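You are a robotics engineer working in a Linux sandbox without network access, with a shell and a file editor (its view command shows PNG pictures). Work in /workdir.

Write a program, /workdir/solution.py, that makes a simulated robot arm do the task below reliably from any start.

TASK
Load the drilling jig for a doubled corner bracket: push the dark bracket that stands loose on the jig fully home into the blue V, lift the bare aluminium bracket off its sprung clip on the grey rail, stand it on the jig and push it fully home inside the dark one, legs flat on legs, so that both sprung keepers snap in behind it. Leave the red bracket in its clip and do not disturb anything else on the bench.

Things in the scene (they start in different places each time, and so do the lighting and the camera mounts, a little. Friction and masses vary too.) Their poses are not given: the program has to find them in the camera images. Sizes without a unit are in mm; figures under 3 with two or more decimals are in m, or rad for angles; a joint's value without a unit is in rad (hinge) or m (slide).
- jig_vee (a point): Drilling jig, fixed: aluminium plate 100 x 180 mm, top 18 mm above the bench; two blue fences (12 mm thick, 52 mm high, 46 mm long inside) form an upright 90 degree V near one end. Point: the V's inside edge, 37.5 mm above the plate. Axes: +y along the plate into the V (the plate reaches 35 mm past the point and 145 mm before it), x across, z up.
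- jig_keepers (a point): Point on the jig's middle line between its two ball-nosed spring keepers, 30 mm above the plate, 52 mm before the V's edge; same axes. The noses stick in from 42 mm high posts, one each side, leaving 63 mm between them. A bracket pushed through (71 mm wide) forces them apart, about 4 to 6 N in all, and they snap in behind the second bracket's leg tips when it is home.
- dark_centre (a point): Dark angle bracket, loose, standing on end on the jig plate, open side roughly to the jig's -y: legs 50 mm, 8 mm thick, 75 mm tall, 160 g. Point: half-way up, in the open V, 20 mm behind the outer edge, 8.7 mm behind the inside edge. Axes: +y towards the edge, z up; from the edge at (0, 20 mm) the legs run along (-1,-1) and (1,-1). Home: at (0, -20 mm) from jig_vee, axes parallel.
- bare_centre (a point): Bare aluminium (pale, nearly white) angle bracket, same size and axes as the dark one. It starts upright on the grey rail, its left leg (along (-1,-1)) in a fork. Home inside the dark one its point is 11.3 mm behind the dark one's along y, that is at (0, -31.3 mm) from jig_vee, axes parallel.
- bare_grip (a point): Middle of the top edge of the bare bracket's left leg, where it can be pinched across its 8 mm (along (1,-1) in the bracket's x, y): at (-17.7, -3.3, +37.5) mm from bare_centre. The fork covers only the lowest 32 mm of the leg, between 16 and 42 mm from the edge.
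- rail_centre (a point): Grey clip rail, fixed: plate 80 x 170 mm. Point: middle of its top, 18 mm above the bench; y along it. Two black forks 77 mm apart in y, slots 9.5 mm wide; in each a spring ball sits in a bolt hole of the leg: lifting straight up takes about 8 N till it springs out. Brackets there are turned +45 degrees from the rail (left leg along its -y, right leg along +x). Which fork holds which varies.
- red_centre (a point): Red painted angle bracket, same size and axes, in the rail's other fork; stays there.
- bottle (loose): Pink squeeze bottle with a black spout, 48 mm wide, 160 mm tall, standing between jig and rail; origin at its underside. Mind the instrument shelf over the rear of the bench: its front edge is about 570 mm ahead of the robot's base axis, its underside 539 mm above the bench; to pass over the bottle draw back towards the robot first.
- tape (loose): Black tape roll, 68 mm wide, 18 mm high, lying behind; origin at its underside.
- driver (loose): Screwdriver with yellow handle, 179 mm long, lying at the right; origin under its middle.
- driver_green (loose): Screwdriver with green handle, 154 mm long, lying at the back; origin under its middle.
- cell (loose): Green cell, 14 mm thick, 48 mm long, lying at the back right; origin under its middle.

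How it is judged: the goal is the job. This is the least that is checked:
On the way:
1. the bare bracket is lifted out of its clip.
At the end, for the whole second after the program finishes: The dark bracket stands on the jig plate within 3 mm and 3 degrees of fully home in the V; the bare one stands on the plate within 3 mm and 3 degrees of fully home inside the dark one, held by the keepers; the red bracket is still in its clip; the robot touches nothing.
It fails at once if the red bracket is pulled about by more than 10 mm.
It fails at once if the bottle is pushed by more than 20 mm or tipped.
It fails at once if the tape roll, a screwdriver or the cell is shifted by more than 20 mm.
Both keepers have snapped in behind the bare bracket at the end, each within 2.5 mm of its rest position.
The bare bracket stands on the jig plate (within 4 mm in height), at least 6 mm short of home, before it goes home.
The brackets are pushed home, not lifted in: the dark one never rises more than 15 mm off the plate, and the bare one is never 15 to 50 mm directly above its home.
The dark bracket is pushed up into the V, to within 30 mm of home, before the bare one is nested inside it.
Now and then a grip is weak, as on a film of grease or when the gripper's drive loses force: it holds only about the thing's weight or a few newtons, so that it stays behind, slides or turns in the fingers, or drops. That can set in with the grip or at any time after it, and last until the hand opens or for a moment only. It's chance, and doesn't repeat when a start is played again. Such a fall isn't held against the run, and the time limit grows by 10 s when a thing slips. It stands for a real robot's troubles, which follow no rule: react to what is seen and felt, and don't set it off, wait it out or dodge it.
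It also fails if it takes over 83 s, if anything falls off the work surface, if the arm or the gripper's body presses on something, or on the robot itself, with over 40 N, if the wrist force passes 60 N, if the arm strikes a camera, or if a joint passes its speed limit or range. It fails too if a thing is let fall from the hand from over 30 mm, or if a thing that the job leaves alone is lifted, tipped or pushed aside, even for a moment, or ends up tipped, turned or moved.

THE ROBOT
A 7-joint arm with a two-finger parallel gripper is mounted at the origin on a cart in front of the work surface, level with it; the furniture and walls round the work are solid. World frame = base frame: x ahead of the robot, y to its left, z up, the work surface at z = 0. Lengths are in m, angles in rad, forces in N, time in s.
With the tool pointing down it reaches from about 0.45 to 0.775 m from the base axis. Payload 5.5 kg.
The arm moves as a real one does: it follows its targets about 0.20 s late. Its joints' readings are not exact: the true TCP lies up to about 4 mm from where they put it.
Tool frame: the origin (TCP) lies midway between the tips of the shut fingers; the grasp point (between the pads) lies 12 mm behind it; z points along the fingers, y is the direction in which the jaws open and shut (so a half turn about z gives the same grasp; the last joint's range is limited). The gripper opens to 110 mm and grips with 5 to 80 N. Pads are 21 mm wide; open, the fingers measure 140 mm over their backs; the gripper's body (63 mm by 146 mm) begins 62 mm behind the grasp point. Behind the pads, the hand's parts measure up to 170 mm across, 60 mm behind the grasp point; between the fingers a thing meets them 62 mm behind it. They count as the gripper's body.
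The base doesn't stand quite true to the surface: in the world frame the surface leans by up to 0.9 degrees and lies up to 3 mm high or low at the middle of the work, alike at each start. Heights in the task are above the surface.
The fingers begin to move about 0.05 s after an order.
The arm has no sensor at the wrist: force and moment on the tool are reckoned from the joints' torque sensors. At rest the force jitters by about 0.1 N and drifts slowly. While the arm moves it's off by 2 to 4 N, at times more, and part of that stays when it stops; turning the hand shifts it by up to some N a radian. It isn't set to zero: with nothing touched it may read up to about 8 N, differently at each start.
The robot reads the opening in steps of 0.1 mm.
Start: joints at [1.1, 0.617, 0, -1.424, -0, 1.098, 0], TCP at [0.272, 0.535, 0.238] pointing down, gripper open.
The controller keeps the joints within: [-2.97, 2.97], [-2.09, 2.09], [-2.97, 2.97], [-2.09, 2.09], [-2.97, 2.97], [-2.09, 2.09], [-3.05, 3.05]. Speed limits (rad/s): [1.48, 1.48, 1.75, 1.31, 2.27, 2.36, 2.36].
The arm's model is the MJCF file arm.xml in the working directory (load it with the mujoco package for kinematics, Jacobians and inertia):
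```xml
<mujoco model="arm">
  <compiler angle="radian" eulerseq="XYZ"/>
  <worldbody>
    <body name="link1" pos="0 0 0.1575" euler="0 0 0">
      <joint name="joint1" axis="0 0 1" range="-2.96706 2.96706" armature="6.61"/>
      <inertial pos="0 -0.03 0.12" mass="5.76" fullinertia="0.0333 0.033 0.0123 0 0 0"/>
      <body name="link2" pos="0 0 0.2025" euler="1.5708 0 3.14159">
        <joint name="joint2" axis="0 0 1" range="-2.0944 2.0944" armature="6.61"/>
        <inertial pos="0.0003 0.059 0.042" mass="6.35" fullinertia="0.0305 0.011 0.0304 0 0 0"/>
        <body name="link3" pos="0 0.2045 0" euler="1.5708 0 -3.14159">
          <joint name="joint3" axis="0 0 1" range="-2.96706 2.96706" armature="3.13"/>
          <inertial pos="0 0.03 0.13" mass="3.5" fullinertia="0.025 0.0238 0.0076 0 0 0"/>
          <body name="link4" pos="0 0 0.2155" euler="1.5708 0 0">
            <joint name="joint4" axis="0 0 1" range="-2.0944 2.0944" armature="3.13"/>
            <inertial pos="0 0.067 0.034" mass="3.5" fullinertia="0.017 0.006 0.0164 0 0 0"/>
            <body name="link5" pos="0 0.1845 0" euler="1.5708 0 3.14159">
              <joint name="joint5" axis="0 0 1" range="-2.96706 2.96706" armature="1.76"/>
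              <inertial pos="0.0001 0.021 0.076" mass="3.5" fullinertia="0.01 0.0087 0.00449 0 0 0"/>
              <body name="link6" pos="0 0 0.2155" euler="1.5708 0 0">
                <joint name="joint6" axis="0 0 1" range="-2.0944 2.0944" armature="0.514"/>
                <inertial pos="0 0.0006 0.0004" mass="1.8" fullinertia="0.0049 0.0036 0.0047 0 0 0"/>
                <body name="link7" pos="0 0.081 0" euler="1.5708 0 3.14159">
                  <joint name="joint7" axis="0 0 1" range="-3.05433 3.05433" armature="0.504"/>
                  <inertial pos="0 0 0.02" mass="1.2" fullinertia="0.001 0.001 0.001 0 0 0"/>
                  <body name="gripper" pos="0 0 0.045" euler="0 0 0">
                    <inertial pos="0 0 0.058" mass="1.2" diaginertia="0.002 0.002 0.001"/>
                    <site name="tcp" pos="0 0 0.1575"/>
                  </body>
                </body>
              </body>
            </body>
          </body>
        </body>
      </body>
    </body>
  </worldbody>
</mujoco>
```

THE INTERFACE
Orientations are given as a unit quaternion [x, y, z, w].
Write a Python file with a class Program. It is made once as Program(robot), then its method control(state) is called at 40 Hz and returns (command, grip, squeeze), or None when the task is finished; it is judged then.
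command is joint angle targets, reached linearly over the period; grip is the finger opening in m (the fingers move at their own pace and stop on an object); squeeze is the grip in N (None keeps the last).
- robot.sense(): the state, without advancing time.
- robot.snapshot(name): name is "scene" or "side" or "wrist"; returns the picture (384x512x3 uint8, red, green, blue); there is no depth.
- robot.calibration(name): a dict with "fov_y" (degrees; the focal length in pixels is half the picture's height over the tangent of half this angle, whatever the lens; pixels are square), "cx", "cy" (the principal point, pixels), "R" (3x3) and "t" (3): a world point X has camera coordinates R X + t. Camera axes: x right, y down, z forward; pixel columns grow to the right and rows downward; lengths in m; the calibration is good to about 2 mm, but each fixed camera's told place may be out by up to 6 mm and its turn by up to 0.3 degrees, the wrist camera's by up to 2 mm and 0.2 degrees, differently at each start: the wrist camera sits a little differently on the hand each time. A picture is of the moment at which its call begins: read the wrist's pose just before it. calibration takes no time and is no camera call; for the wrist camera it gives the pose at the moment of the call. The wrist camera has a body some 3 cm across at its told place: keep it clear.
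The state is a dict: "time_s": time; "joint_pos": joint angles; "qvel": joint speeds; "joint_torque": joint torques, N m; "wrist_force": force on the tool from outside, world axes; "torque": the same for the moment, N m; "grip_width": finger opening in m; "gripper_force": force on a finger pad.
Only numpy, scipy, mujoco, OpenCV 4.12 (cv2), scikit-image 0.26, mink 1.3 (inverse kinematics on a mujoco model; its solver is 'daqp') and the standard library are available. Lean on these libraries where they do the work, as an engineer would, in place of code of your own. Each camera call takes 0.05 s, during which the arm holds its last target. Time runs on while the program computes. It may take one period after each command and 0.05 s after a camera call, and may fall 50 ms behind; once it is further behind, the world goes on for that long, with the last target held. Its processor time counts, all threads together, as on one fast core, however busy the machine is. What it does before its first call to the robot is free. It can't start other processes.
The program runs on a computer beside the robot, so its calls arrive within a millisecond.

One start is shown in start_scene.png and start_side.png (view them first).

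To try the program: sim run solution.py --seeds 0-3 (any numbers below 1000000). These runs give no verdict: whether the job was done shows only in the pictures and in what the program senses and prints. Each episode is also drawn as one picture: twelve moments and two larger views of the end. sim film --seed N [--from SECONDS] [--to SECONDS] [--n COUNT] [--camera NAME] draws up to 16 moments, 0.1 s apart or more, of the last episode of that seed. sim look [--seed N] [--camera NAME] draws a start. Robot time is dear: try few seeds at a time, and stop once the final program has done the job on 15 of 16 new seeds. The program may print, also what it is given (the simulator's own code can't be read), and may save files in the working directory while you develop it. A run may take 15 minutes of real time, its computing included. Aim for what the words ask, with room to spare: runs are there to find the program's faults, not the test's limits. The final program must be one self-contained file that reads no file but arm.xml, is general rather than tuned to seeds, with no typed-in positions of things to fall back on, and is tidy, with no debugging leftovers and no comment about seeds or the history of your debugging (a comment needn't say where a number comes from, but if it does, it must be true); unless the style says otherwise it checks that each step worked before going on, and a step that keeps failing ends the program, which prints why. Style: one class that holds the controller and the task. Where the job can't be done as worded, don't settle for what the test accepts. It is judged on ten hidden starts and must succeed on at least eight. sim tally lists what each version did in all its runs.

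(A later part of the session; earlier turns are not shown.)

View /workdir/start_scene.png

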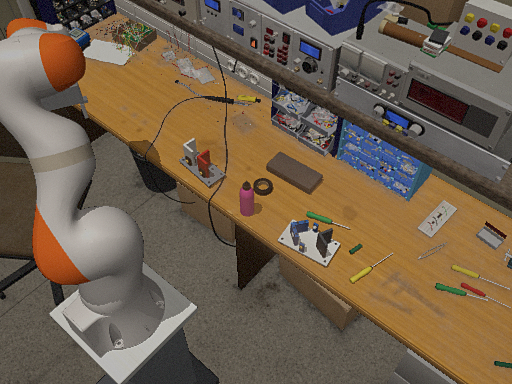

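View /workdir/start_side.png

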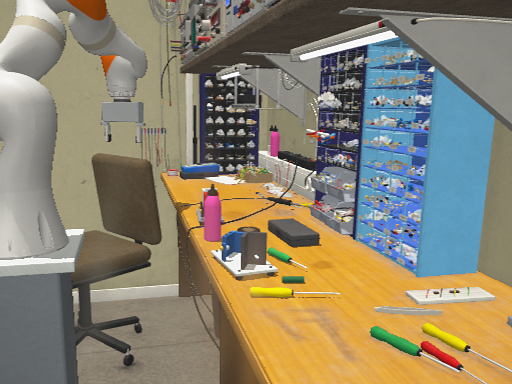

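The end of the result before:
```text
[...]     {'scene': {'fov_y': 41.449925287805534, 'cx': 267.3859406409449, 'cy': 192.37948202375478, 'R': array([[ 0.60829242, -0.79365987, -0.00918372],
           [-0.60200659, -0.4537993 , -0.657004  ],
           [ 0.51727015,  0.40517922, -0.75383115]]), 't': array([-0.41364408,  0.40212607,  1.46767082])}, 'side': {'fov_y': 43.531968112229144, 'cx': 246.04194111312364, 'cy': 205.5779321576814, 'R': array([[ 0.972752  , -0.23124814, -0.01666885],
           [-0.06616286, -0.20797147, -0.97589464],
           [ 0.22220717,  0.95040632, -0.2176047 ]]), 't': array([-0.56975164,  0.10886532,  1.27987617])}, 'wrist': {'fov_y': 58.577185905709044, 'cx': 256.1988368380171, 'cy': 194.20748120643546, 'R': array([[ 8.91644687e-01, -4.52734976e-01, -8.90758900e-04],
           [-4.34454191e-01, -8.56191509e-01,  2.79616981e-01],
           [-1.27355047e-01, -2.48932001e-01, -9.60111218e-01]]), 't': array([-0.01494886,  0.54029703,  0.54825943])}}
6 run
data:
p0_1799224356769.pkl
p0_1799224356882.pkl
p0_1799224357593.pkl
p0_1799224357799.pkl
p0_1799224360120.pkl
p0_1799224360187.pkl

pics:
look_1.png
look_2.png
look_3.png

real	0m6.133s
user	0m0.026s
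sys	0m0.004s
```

```bash
cd /workdir; cat > dev/ortho.py <<'E'
import numpy as np, pickle, glob, cv2, mujoco
def proj(c,X):
    f=192/np.tan(np.radians(c['fov_y'])/2); Y=X@c['R'].T+c['t']
    return np.stack([f*Y[...,0]/Y[...,2]+c['cx'],f*Y[...,1]/Y[...,2]+c['cy']],-1)
rows=[];crops=[]
for f in sorted(glob.glob('data/p0_*')):
    d=pickle.load(open(f,'rb')); c,im=d['scene']
    xs=np.arange(0.85,0.4,-0.00125); ys=np.arange(0.5,-0.5,-0.00125)
    X=np.stack(np.broadcast_arrays(xs[:,None],ys[None],0.018),-1)
    uv=proj(c,X).astype(np.float32)
    o=cv2.remap(im,uv[...,0],uv[...,1],cv2.INTER_CUBIC)
    for x in np.arange(0.4,0.85,0.1): cv2.line(o,(0,int((0.85-x)/.00125)),(800,int((0.85-x)/.00125)),(255,255,255),1)
    for y in np.arange(-.5,.5,0.1): cv2.line(o,(int((0.5-y)/.00125),0),(int((0.5-y)/.00125),400),(255,255,255),1)
    rows.append(o[:360,:800]); crops.append(cv2.resize(im[120:290,150:370],None,fx=3.5,fy=3.5,interpolation=cv2.INTER_CUBIC))
g=lambda r:np.vstack([np.hstack(r[i:i+2]) for i in range(0,6,2)])[...,::-1]
cv2.imwrite('pics/o.png',g(rows)); cv2.imwrite('pics/c.png',g(crops))
m=mujoco.MjModel.from_xml_path('arm.xml'); D=mujoco.MjData(m); D.qpos[:]=d['st']['joint_pos']; mujoco.mj_kinematics(m,D)
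R=D.site_xmat[0].reshape(3,3); p=D.site_xpos[0]; c=d['wrist'][0]
print(R,p); print(R.T@(-c['R'].T@c['t']-p)); print(R.T@c['R'].T)
for n in ['scene','side']: c=d[n][0]; print(-c['R'].T@c['t'])
E
python dev/ortho.py
```

View /workdir/pics/o.png

View /workdir/pics/c.png

```text
[[-4.53593202e-01 -8.91208556e-01  7.19283346e-04]
 [-8.91207425e-01  4.53593772e-01  1.41952203e-03]
 [-1.59135262e-03  2.85488287e-06 -9.99998734e-01]] [0.27216903 0.53474721 0.23750855]
[-0.07225671 -0.01463579 -0.13767759]
[[-9.61778534e-04  9.59664729e-01  2.81145307e-01]
 [-9.99999142e-01 -1.17304590e-03  5.83161295e-04]
 [ 8.89435674e-04 -2.81144505e-01  9.59665033e-01]]
[-0.26111207 -0.74604633  1.38982973]
[ 0.25502849 -1.31411118  0.38988227]
```

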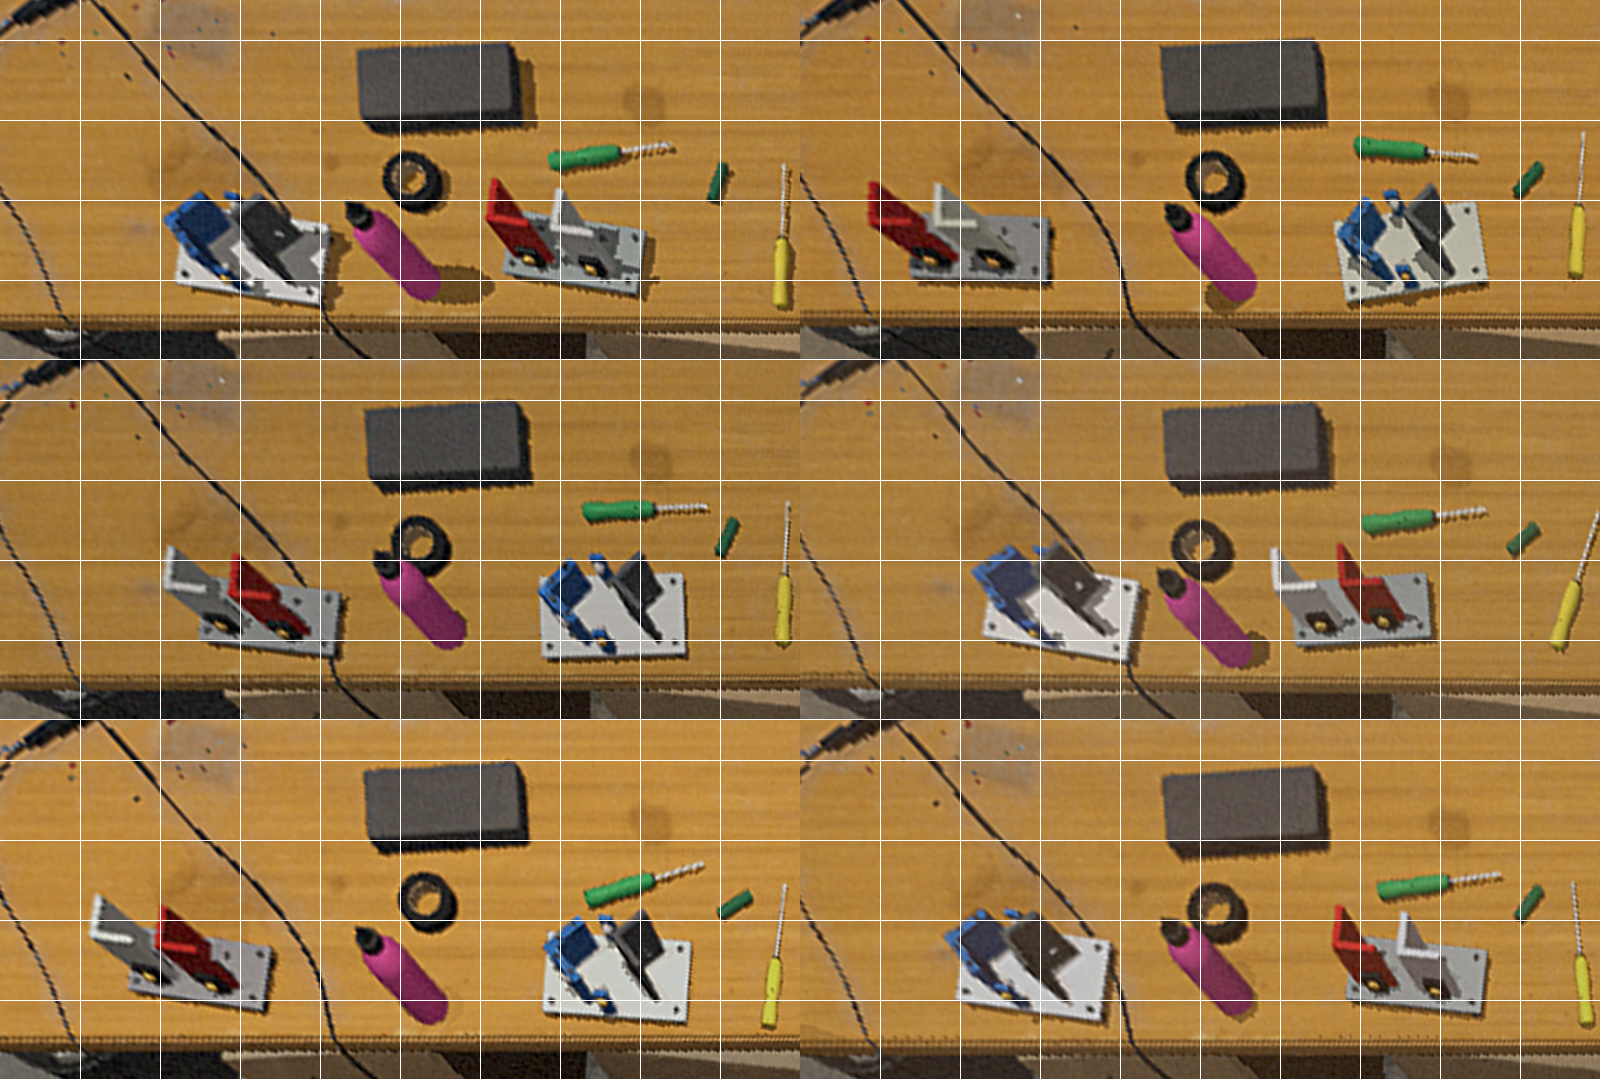

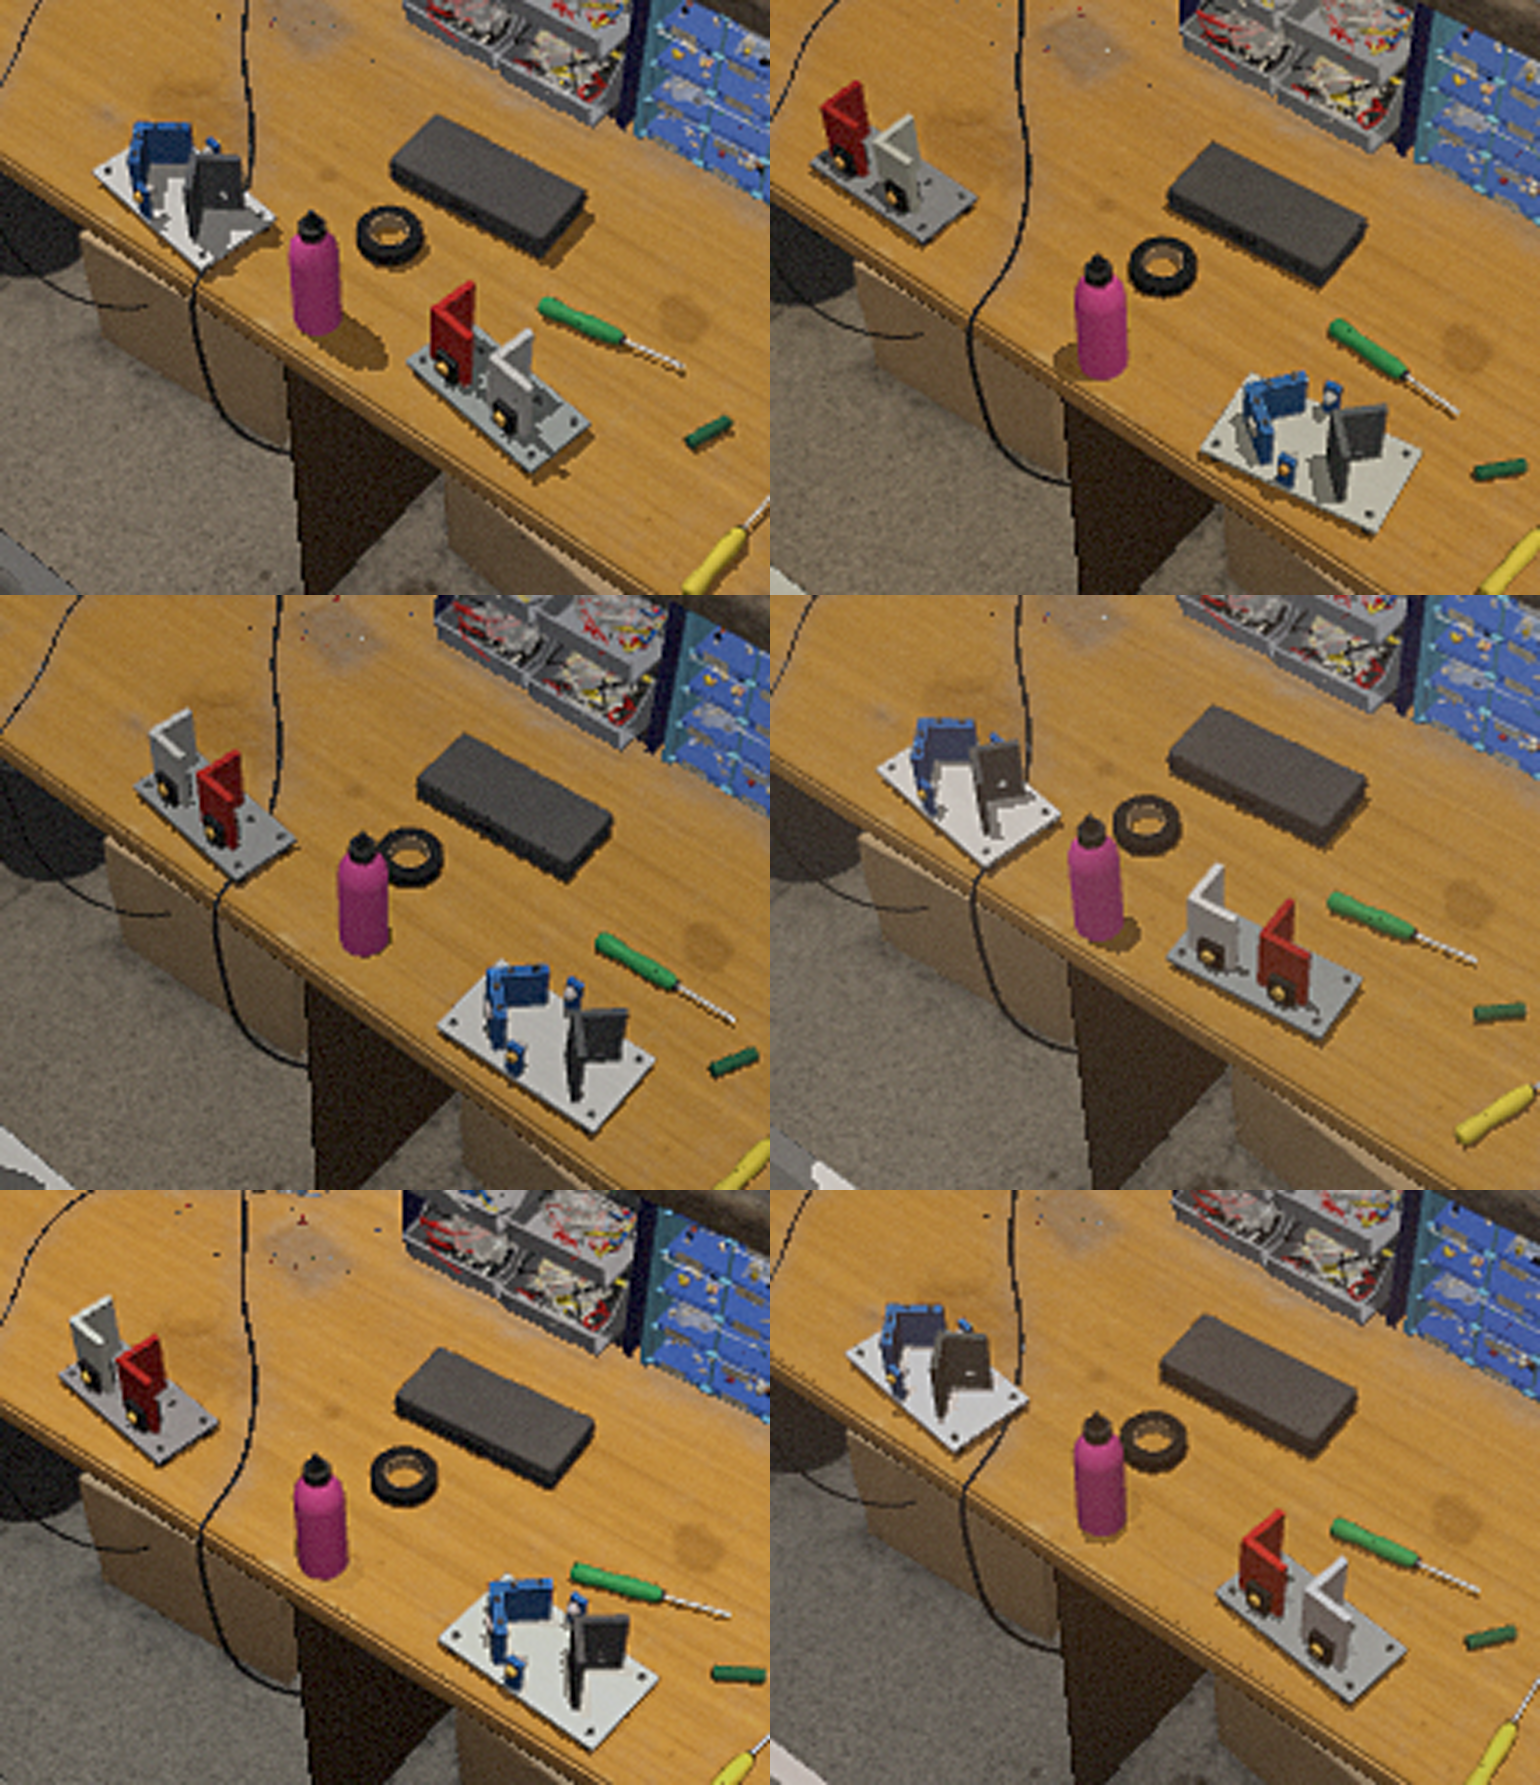

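```bash
cd /workdir; cat > dev/probe1.py <<'E'
import numpy as np, pickle, time, cv2, mujoco, mink
from scipy.spatial.transform import Rotation as Rot
F=lambda c:192/np.tan(np.radians(c['fov_y'])/2)
def down(psi):
    x=-np.array([np.cos(psi),np.sin(psi),0]); z=np.array([0,0,-1.]); return np.column_stack([x,np.cross(z,x),z])
class Program:
    def __init__(s, robot):
        s.r=robot; s.m=mujoco.MjModel.from_xml_path('arm.xml'); s.cfg=mink.Configuration(s.m)
        s.task=mink.FrameTask('tcp','site',1.,1.); s.post=mink.PostureTask(s.m,cost=[0,0,.02,0,0,0,0]); s.post.set_target(np.zeros(7))
        s.g=None; s.log=[]; s.pics=[]; s.grip=.11
    def control(s, st):
        s.st=st
        if s.g is None:
            s.cfg.update(st['joint_pos']); T=s.cfg.get_transform_frame_to_world('tcp','site'); s.p=T.translation(); s.psi=1.1; s.g=s.run()
        try: next(s.g)
        except StopIteration:
            pickle.dump(dict(log=s.log,pics=s.pics),open('/workdir/data/p1_%d.pkl'%int(time.time()*1000),'wb')); return None
        s.task.set_target(mink.SE3.from_rotation_and_translation(mink.SO3.from_matrix(down(s.psi)),s.p))
        for i in range(3): s.cfg.integrate_inplace(mink.solve_ik(s.cfg,[s.task,s.post],1.,'daqp',1e-8,limits=[]),1.)
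        s.log.append((st,s.cfg.q.copy(),s.p.copy()))
        return s.cfg.q.copy(), s.grip, 40
    def move(s,p,psi,T):
        p0,a0=s.p.copy(),s.psi; n=int(T*40)
        for i in range(1,n+1):
            u=i/n; u=u**3*(10-15*u+6*u*u); s.p=p0+(np.array(p)-p0)*u; s.psi=a0+(psi-a0)*u; yield
    def wait(s,T):
        for i in range(int(T*40)): yield
    def snap(s,tag,n='wrist'):
        st=s.r.sense(); c=s.r.calibration(n); s.pics.append((tag,n,st,c,s.r.snapshot(n)))
    def run(s):
        s.snap('start','scene'); s.snap('start')
        _,_,_,c,im=s.pics[0]
        hsv=cv2.cvtColor(im,cv2.COLOR_RGB2HSV).astype(int); h,sa,v=hsv.transpose(2,0,1)
        vv,uu=np.mgrid[:384,:512]; d=np.stack([(uu-c['cx'])/F(c),(vv-c['cy'])/F(c),np.ones_like(uu)],-1)@c['R']; o=-c['R'].T@c['t']
        X=o+d*((.055-o[2])/d[...,2:]); roi=(X[...,0]>.42)&(X[...,0]<.68)&(abs(X[...,1])<.45)
        blue=np.median(X[roi&(h>100)&(h<125)&(sa>90)&(v>50)],0); red=np.median(X[roi&((h<5)|(h>175))&(sa>150)&(v>50)],0)
        print(blue,red)
        jig=blue+[0,-.04,0]
        for name,c in sorted([('jig',jig),('rail',red)],key=lambda a:-a[1][1]):
            yield from s.move([.45,c[1],.2],np.pi/2,2.2); yield from s.wait(.6); s.snap(name+'0')
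            yield from s.move([.51,c[1],.14],np.pi/2,1.); yield from s.wait(.6); s.snap(name+'1'); s.snap(name,'side')
            yield from s.move([.51,c[1]-.02,.14],np.pi/4,1.); s.grip=.03 if name=='jig' else 0; yield from s.wait(1.2); s.snap(name+'2');s.snap(name,'side')
            s.grip=.11
            yield from s.move([.45,c[1],.2],0,1.2); yield from s.wait(.6); s.snap(name+'3')
E
time sim run dev/probe1.py --seeds 1-2; ls data pics
cat > dev/sheet.py <<'E'
import pickle,sys,cv2,numpy as np
d=pickle.load(open(sys.argv[1],'rb')); ims=[]
for tag,n,st,c,im in d['pics']:
    if n!=sys.argv[2]: continue
    im=im[...,::-1].copy(); cv2.putText(im,'%s %.1f'%(tag,st['time_s']),(5,20),0,.6,(0,255,0),2); ims.append(im)
while len(ims)%3: ims.append(ims[0]*0)
cv2.imwrite(sys.argv[3],np.vstack([np.hstack(ims[i:i+3]) for i in range(0,len(ims),3)]))
E
i=0; for f in data/p1_*; do python dev/sheet.py $f wrist pics/w$i.png;python dev/sheet.py $f side pics/s$i.png; i=$((i+1)); done
```

View /workdir/pics/w0.png

View /workdir/pics/w1.png

View /workdir/pics/s0.png

```text
seed 1: ran (18.8 s)
  peaks (forces smoothed over 0.04 s; joint_speed as a share of its limit): {'wrist_N': 1.67, 'joint_speed': 1.0}
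  printed:
    [ 0.53498463 -0.2270269   0.055     ] [0.54829029 0.34484895 0.055     ]
seed 2: ran (18.8 s)
  peaks (forces smoothed over 0.04 s; joint_speed as a share of its limit): {'wrist_N': 1.09, 'joint_speed': 0.81}
  printed:
    [0.54587079 0.21991378 0.055     ] [ 0.54525582 -0.15520439  0.055     ]
seed 1 drawn, picture: /workdir/pics/film_8_1.png
seed 2 drawn, picture: /workdir/pics/film_8_2.png
2 run
data:
p0_1799224356769.pkl
p0_1799224356882.pkl
p0_1799224357593.pkl
p0_1799224357799.pkl
p0_1799224360120.pkl
p0_1799224360187.pkl
p1_1799224476745.pkl
p1_1799224476848.pkl

pics:
c.png
film_8_1.png
film_8_2.png
look_1.png
look_2.png
look_3.png
o.png

real	0m15.783s
user	0m0.028s
sys	0m0.007s
```

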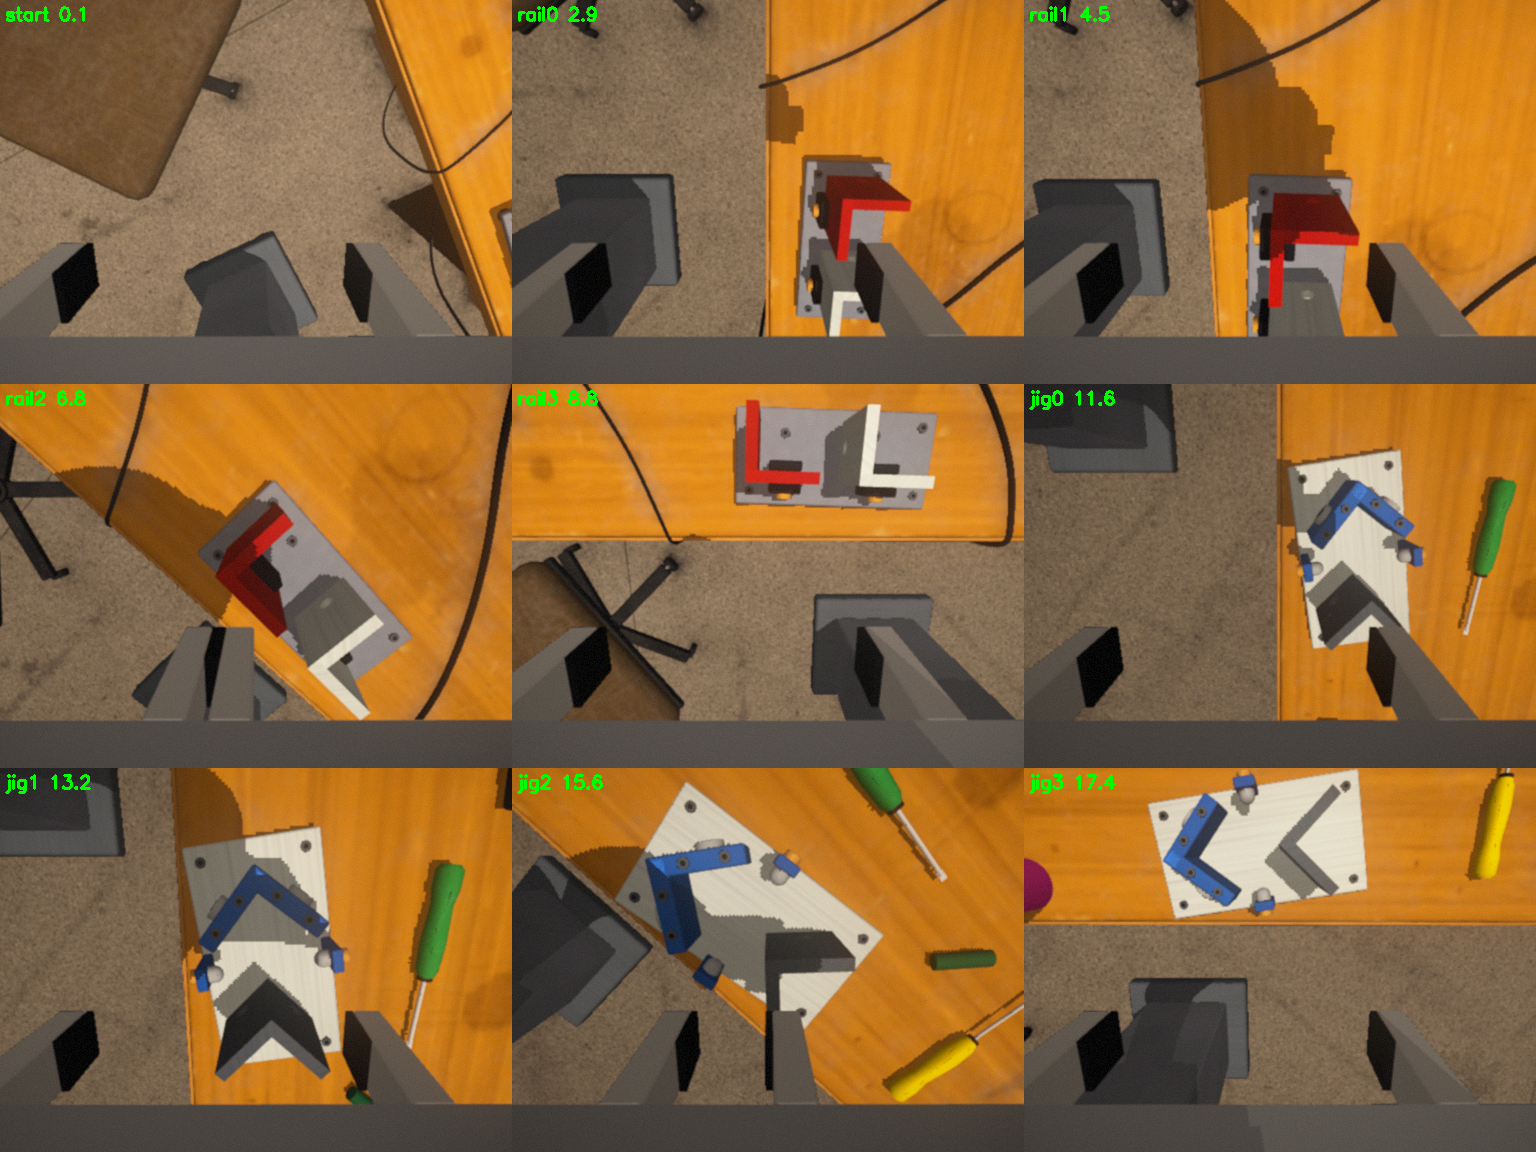

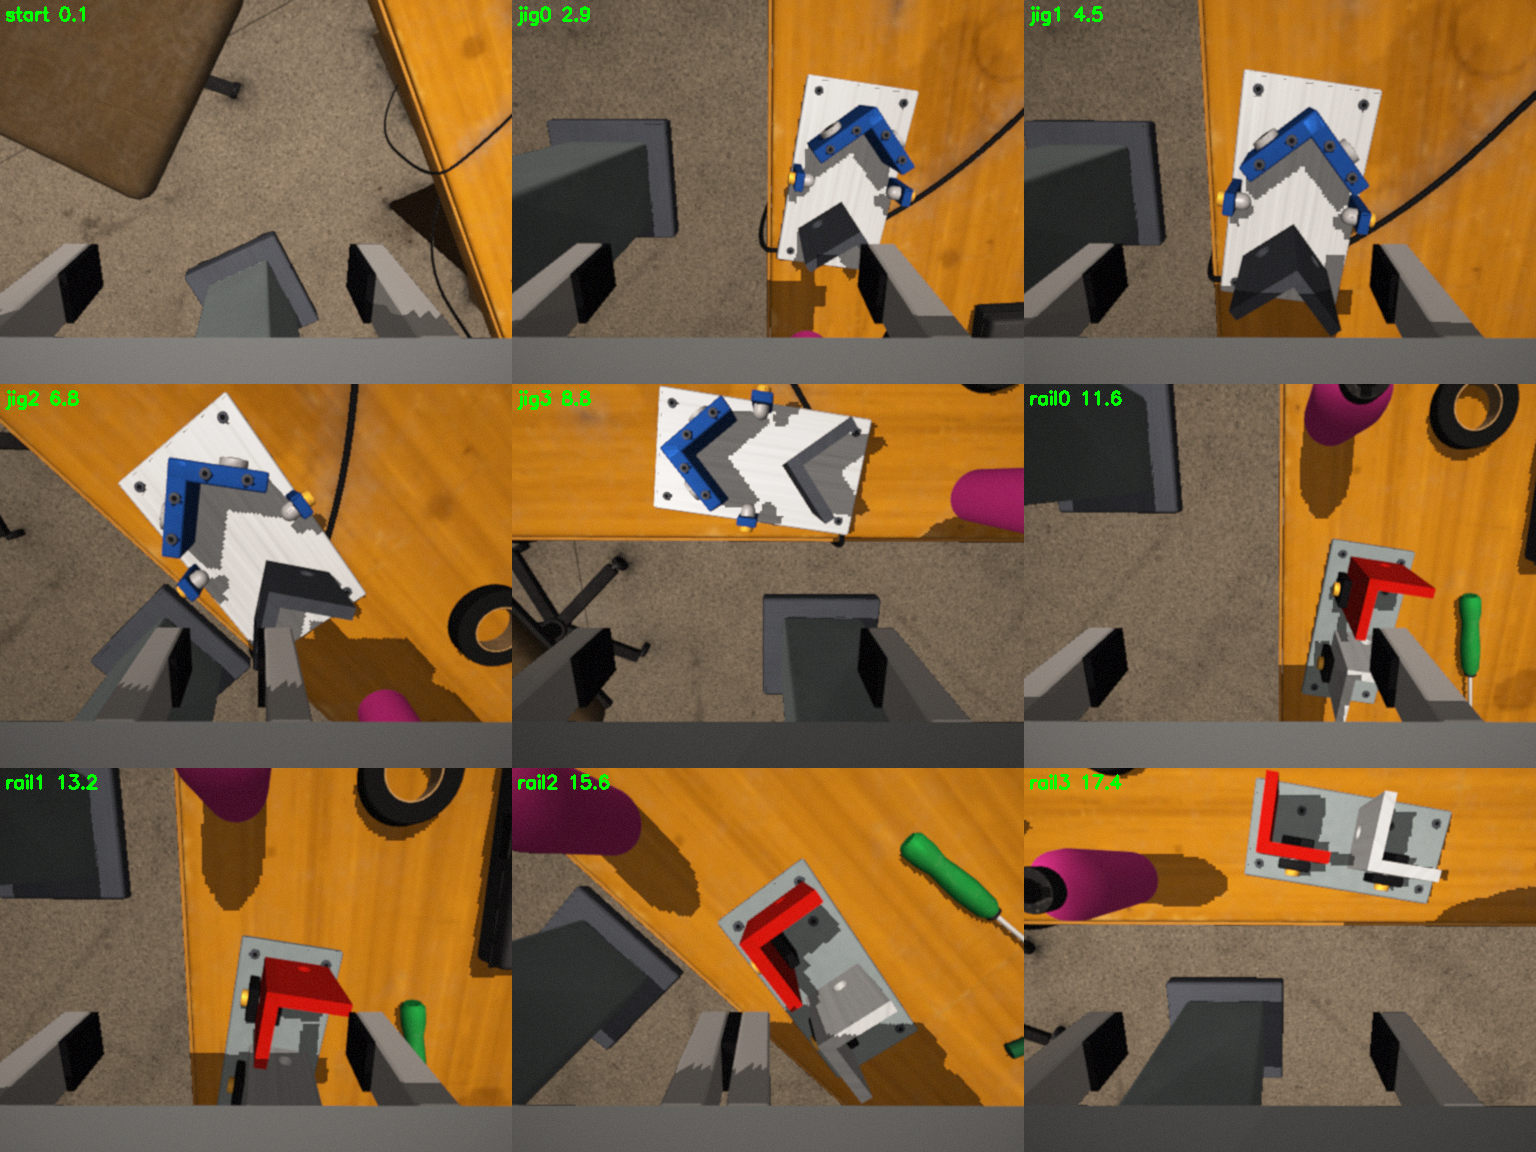

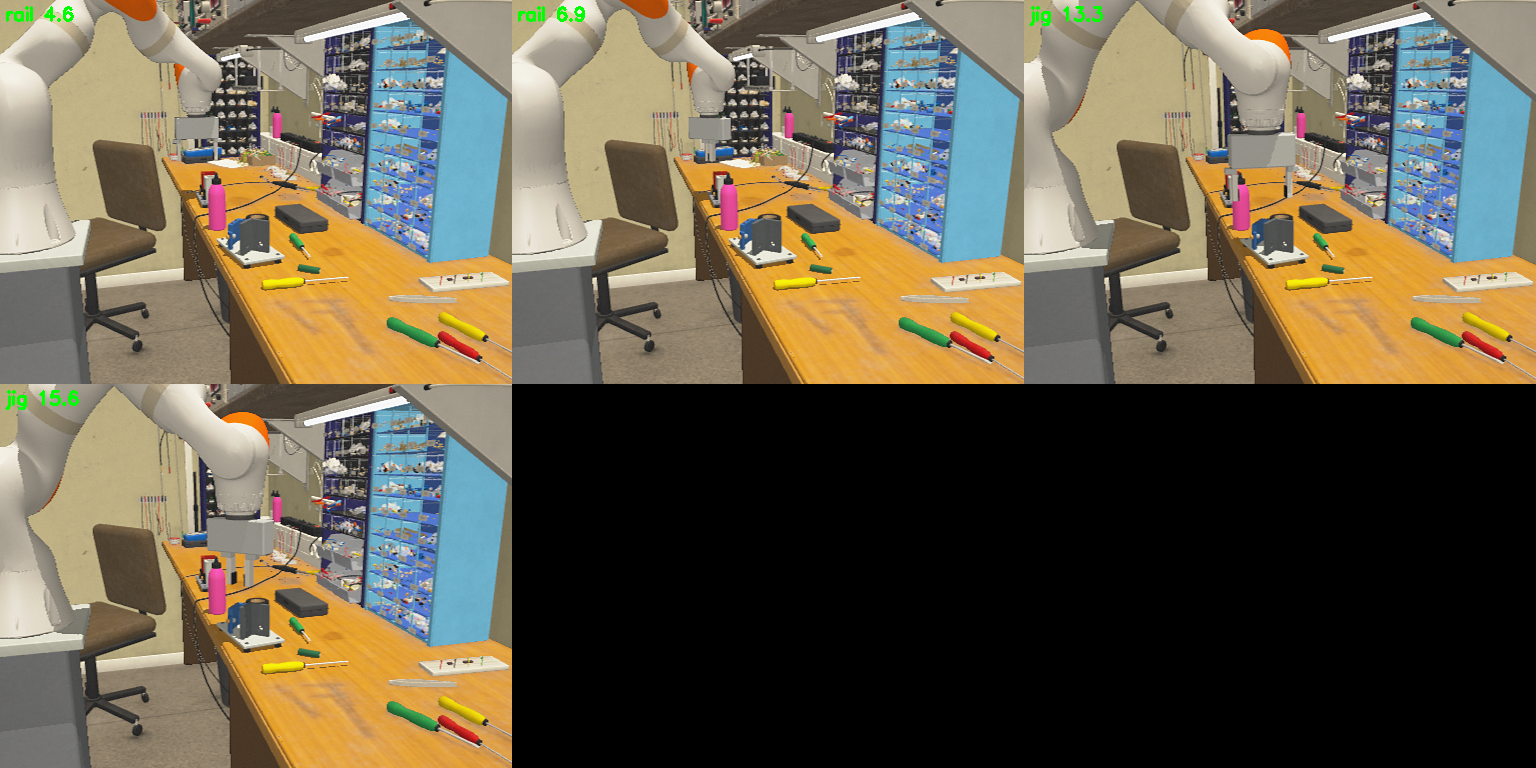

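```bash
cd /workdir; cat > dev/a1.py <<'E'
import pickle,glob,cv2,numpy as np,mujoco
import matplotlib; matplotlib.use('Agg'); import matplotlib.pyplot as plt
E
python dev/a1.py; MUJOCO_GL=osmesa python -c "
import mujoco; m=mujoco.MjModel.from_xml_path('arm.xml'); r=mujoco.Renderer(m); print('ok')" 2>&1 | tail -1;  MUJOCO_GL=egl python -c "
import mujoco; m=mujoco.MjModel.from_xml_path('arm.xml'); r=mujoco.Renderer(m); print('ok')" 2>&1 | tail -1
cat > dev/a1.py <<'E'
import pickle,glob,cv2,numpy as np,mujoco
np.set_printoptions(precision=2,suppress=True,linewidth=200)
m=mujoco.MjModel.from_xml_path('arm.xml'); D=mujoco.MjData(m)
def fk(q): D.qpos[:]=q; mujoco.mj_kinematics(m,D); return D.site_xpos[0].copy(),D.site_xmat[0].reshape(3,3).copy()
fs=sorted(glob.glob('data/p1_*')); d=pickle.load(open(fs[1],'rb'))
for st,q,p in d['log'][:400:6]:
    print('%.2f'%st['time_s'],p*1e3,(fk(st['joint_pos'])[0]-p)*1e3,st['wrist_force'],st['torque'],st['grip_width'],st['gripper_force'])
P={t:(st,c,im) for t,n,st,c,im in d['pics'] if n=='wrist'}
for t in P: print(t,P[t][0]['grip_width'],P[t][0]['gripper_force'])
z=lambda im,x0,x1,y0,y1,k:cv2.resize(((im[y0:y1,x0:x1]/255.)**.6*255).astype(np.uint8),None,fx=k,fy=k,interpolation=cv2.INTER_CUBIC)
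cv2.imwrite('pics/z.png',np.vstack([np.hstack([z(P['start'][2],0,150,230,350,5),z(P['start'][2],330,480,230,350,5)]),np.hstack([z(P['rail2'][2],130,280,230,350,5),z(P['jig1'][2],190,377,90,240,4)[:600,:748][:, :750].repeat(1,1) if 0 else cv2.resize(z(P['jig1'][2],190,377,90,240,4),(750,600))])])[...,::-1])
E
python dev/a1.py
```

View /workdir/pics/z.png

```text
AttributeError: 'NoneType' object has no attribute 'glGetError'
AttributeError: 'NoneType' object has no attribute 'eglQueryString'
0.00 [272.17 534.74 237.51] [-0.    0.01  0.  ] [-0.13 -0.11 -2.51] [-0.1  -0.16  0.01] 0.11055000000000001 0.0
0.25 [272.96 533.17 237.34] [-0.75  1.54  0.17] [-0.01 -0.21 -2.54] [-0.09 -0.17  0.02] 0.110014 0.0
0.40 [276.71 525.69 236.55] [-3.98  7.93  0.83] [-0.21  0.44 -2.24] [-0.07 -0.14 -0.  ] 0.110014 0.0
0.55 [284.77 509.6  234.85] [-9.39 18.71  1.95] [-0.75  0.79 -1.62] [-0.02 -0.11  0.02] 0.110014 0.0
0.70 [297.54 484.12 232.16] [-15.78  31.7    3.33] [ 0.3   2.29 -2.95] [-0.11 -0.14 -0.11] 0.110014 0.0
0.85 [314.62 450.04 228.55] [-21.94  44.55   4.7 ] [-1.59  1.04 -2.27] [-0.04 -0.18  0.03] 0.110014 0.0
1.00 [335.   409.37 224.25] [-26.91  55.31   5.86] [-0.63  0.73 -2.16] [-0.03 -0.14  0.01] 0.110014 0.0
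1.15 [357.3  364.89 219.55] [-30.07  62.54   6.64] [-0.78 -0.27 -1.94] [-0.   -0.16  0.06] 0.110014 0.0
1.30 [379.87 319.85 214.79] [-31.12  65.33   6.92] [-0.49  0.4  -2.44] [-0.07 -0.18 -0.  ] 0.110014 0.0
1.45 [401.06 277.57 210.32] [-30.    63.38   6.7 ] [ 0.52 -0.47 -2.94] [-0.05 -0.2   0.02] 0.110014 0.0
1.60 [419.37 241.02 206.46] [-26.86  56.91   5.99] [ 0.    0.11 -2.26] [-0.09 -0.19 -0.03] 0.110014 0.0
1.75 [433.66 212.52 203.45] [-22.04  46.67   4.91] [-0.19 -1.25 -3.86] [-0.08 -0.33  0.04] 0.110014 0.0
1.90 [443.29 193.3  201.42] [-16.07  33.98   3.58] [ 0.34  0.09 -2.45] [-0.13 -0.21 -0.08] 0.110014 0.0
2.05 [448.38 183.15 200.34] [-9.85 20.7   2.18] [ 0.8  -1.52 -2.98] [-0.07 -0.24  0.03] 0.110014 0.0
2.20 [449.93 180.05 200.01] [-4.46  9.33  0.98] [-0.47 -0.82 -2.15] [-0.07 -0.22  0.02] 0.110014 0.0
2.35 [450.   179.91 200.  ] [-1.31  2.74  0.29] [-0.77  0.52 -1.7 ] [-0.09 -0.19 -0.06] 0.110014 0.0
2.50 [450.   179.91 200.  ] [-0.32  0.66  0.07] [-0.45  0.61 -2.59] [-0.06 -0.22 -0.05] 0.110014 0.0
2.65 [450.   179.91 200.  ] [-0.07  0.15  0.02] [-0.37  0.83 -2.64] [-0.05 -0.22 -0.07] 0.110014 0.0
2.80 [450.   179.91 200.  ] [-0.02  0.04  0.  ] [-0.3   0.89 -2.34] [-0.05 -0.19 -0.05] 0.110014 0.0
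3.00 [450.23 179.91 199.77] [-0.23  0.    0.23] [-0.27  0.83 -2.44] [-0.06 -0.2  -0.05] 0.110014 0.0
3.15 [454.74 179.91 195.26] [-4.47  0.01  4.49] [-0.28  0.77 -2.05] [-0.05 -0.16 -0.05] 0.110014 0.0
3.30 [466.51 179.91 183.49] [-13.16   0.04  13.26] [-0.52 -0.1  -0.85] [-0.01 -0.07 -0.  ] 0.110014 0.0
3.45 [482.81 179.91 167.19] [-20.6    0.1   20.85] [-0.14  0.29 -1.67] [-0.03 -0.12 -0.03] 0.110014 0.0
3.60 [498.14 179.91 151.86] [-22.01   0.15  22.41] [ 0.69 -0.55 -0.5 ] [ 0.02 -0.01  0.03] 0.110014 0.0
3.75 [507.57 179.91 142.43] [-16.47   0.13  16.84] [-0.81  0.24 -1.83] [-0.02 -0.2  -0.  ] 0.110014 0.0
3.90 [509.99 179.91 140.01] [-7.57  0.05  7.72] [ 0.47  0.29 -1.77] [-0.02 -0.14 -0.02] 0.110014 0.0
4.05 [510.   179.91 140.  ] [-2.15 -0.01  2.14] [ 1.04 -0.42 -2.18] [ 0.   -0.14  0.03] 0.110014 0.0
4.20 [510.   179.91 140.  ] [-0.53 -0.01  0.51] [ 0.22 -0.26 -1.08] [ 0.   -0.08  0.02] 0.110014 0.0
4.35 [510.   179.91 140.  ] [-0.12 -0.    0.12] [ 0.7  -0.18 -0.96] [-0.   -0.04  0.01] 0.110014 0.0
4.50 [510.   179.91 140.  ] [-0.03 -0.    0.03] [ 0.89  0.05 -0.78] [-0.01 -0.03 -0.  ] 0.110014 0.0
4.75 [510.   179.59 140.  ] [-0.    0.32  0.  ] [ 0.87  0.03 -0.7 ] [ 0.   -0.01 -0.  ] 0.110014 0.0
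4.90 [510.   177.28 140.  ] [-0.    2.39  0.  ] [ 1.17  0.02 -0.77] [ 0.   -0.    0.01] 0.110014 0.0
5.05 [510.   172.68 140.  ] [-0.    5.41 -0.  ] [ 0.53  0.6  -2.04] [-0.02 -0.13 -0.03] 0.110014 0.0
5.20 [510.   167.14 140.  ] [ 0.    7.36 -0.  ] [-0.19  0.12 -2.03] [-0.03 -0.15  0.02] 0.110014 0.0
5.35 [510.   162.55 140.  ] [0.01 7.01 0.  ] [-1.24  0.07 -1.79] [-0.06 -0.17  0.04] 0.110014 0.0
5.50 [510.   160.23 140.  ] [0.02 4.54 0.  ] [-0.87 -0.58 -2.17] [-0.1  -0.15  0.05] 0.110014 0.0
5.65 [510.   159.91 140.  ] [0.01 1.69 0.  ] [-0.47 -0.44 -2.28] [-0.13 -0.13  0.03] 0.110014 0.0
5.80 [510.   159.91 140.  ] [0.01 0.43 0.  ] [-0.48 -1.03 -1.55] [-0.06 -0.1   0.07] 0.08401800000000001 0.0
5.95 [510.   159.91 140.  ] [0.  0.1 0. ] [-0.71 -0.72 -1.47] [-0.05 -0.1   0.07] 0.035108 0.0
6.10 [510.   159.91 140.  ] [ 0.    0.02 -0.  ] [-0.64 -0.5  -1.52] [-0.07 -0.11  0.07] 0.030284000000000002 0.0
6.25 [510.   159.91 140.  ] [0.   0.01 0.  ] [-0.51 -0.61 -1.49] [-0.07 -0.1   0.06] 0.030016 0.0
6.40 [510.   159.91 140.  ] [-0.  0.  0.] [-0.54 -0.69 -1.47] [-0.06 -0.09  0.07] 0.030016 0.0
6.55 [510.   159.91 140.  ] [ 0. -0.  0.] [-0.51 -0.67 -1.5 ] [-0.06 -0.09  0.07] 0.030016 0.0
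6.70 [510.   159.91 140.  ] [-0.  0. -0.] [-0.51 -0.69 -1.5 ] [-0.05 -0.09  0.06] 0.030016 0.0
6.85 [509.99 159.92 140.01] [ 0.01 -0.   -0.01] [-0.49 -0.71 -1.48] [-0.07 -0.1   0.06] 0.030016 0.0
7.10 [508.52 160.41 141.48] [ 1.43 -0.47 -1.45] [-0.58 -0.74 -1.59] [-0.06 -0.1   0.08] 0.056012 0.0
7.25 [502.4  162.45 147.6 ] [ 6.52 -2.2  -6.56] [-1.12 -0.9  -1.92] [-0.07 -0.15  0.13] 0.104922 0.0
7.40 [491.38 166.12 158.62] [ 13.15  -4.42 -13.2 ] [ 0.2  -0.13 -3.15] [-0.19 -0.17  0.03] 0.10974600000000001 0.0
7.55 [477.66 170.69 172.34] [ 18.1   -6.   -18.04] [-1.15 -2.37 -3.22] [-0.12 -0.2   0.21] 0.110014 0.0
7.70 [464.5  175.08 185.5 ] [ 19.15  -6.24 -18.95] [-0.06 -2.34 -4.46] [-0.21 -0.12  0.08] 0.110014 0.0
7.85 [454.97 178.26 195.03] [ 15.79  -5.06 -15.51] [-1.48 -1.45 -3.07] [-0.18 -0.07  0.1 ] 0.110014 0.0
8.00 [450.58 179.72 199.42] [ 9.44 -2.96 -9.2 ] [-1.02 -2.41 -2.29] [-0.1  -0.    0.04] 0.110014 0.0
8.15 [450.   179.91 200.  ] [ 3.52 -1.01 -3.27] [-1.92 -1.8  -1.87] [-0.09 -0.03  0.1 ] 0.110014 0.0
8.30 [450.   179.91 200.  ] [ 0.91 -0.25 -0.83] [-2.02 -1.36 -2.98] [-0.17 -0.04  0.12] 0.110014 0.0
8.45 [450.   179.91 200.  ] [ 0.22 -0.06 -0.2 ] [-1.12 -1.8  -3.16] [-0.17 -0.02  0.06] 0.110014 0.0
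8.60 [450.   179.91 200.  ] [ 0.05 -0.01 -0.05] [-1.22 -2.07 -3.3 ] [-0.17 -0.02  0.08] 0.110014 0.0
8.75 [450.   179.91 200.  ] [ 0.01  0.   -0.01] [-1.24 -2.15 -3.32] [-0.17 -0.03  0.08] 0.110014 0.0
8.95 [450.   178.42 200.  ] [ 0.01  1.44 -0.  ] [-1.12 -2.05 -3.35] [-0.16 -0.03  0.07] 0.110014 0.0
9.10 [450.   171.36 200.  ] [-0.    7.48 -0.  ] [-1.31 -1.04 -2.8 ] [-0.13 -0.03  0.09] 0.110014 0.0
9.25 [450.   156.16 200.  ] [ 0.01 17.66 -0.  ] [-1.37 -1.1  -3.65] [-0.15 -0.04  0.09] 0.110014 0.0
9.40 [450.  132.1 200. ] [ 0.08 29.87 -0.  ] [-2.15 -0.29 -2.85] [-0.12 -0.09  0.16] 0.110014 0.0
9.55 [450.    99.92 200.  ] [ 0.26 41.9   0.01] [-2.26 -0.75 -2.17] [-0.04 -0.1   0.18] 0.110014 0.0
9.70 [450.   61.5 200. ] [ 0.53 51.93  0.02] [-1.34 -0.19 -2.44] [-0.11 -0.1   0.12] 0.110014 0.0
9.85 [450.    19.49 200.  ] [ 0.81 58.65  0.02] [-0.86 -0.55 -3.52] [-0.18 -0.14  0.08] 0.110014 0.0
10.00 [450.   -23.04 200.  ] [ 1.04 61.26  0.02] [-0.95 -0.77 -2.15] [-0.1  -0.13  0.09] 0.110014 0.0
10.15 [450.   -62.98 200.  ] [ 1.15 59.46  0.02] [-1.15 -1.29 -3.53] [-0.15 -0.23  0.13] 0.110014 0.0
10.30 [450.   -97.49 200.  ] [ 1.1  53.42  0.02] [ 0.62 -0.69 -2.88] [-0.15 -0.16 -0.01] 0.110014 0.0
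start 0.11055000000000001 0.0
jig0 0.110014 0.0
jig1 0.110014 0.0
jig2 0.030016 0.0
jig3 0.110014 0.0
rail0 0.110014 0.0
rail1 0.110014 0.0
rail2 0.000402 0.0
rail3 0.110014 0.0
Traceback (most recent call last):
  File "/workdir/dev/a1.py", line 2, in <module>
    import matplotlib; matplotlib.use('Agg'); import matplotlib.pyplot as plt
    ^^^^^^^^^^^^^^^^^
ModuleNotFoundError: No module named 'matplotlib'
```

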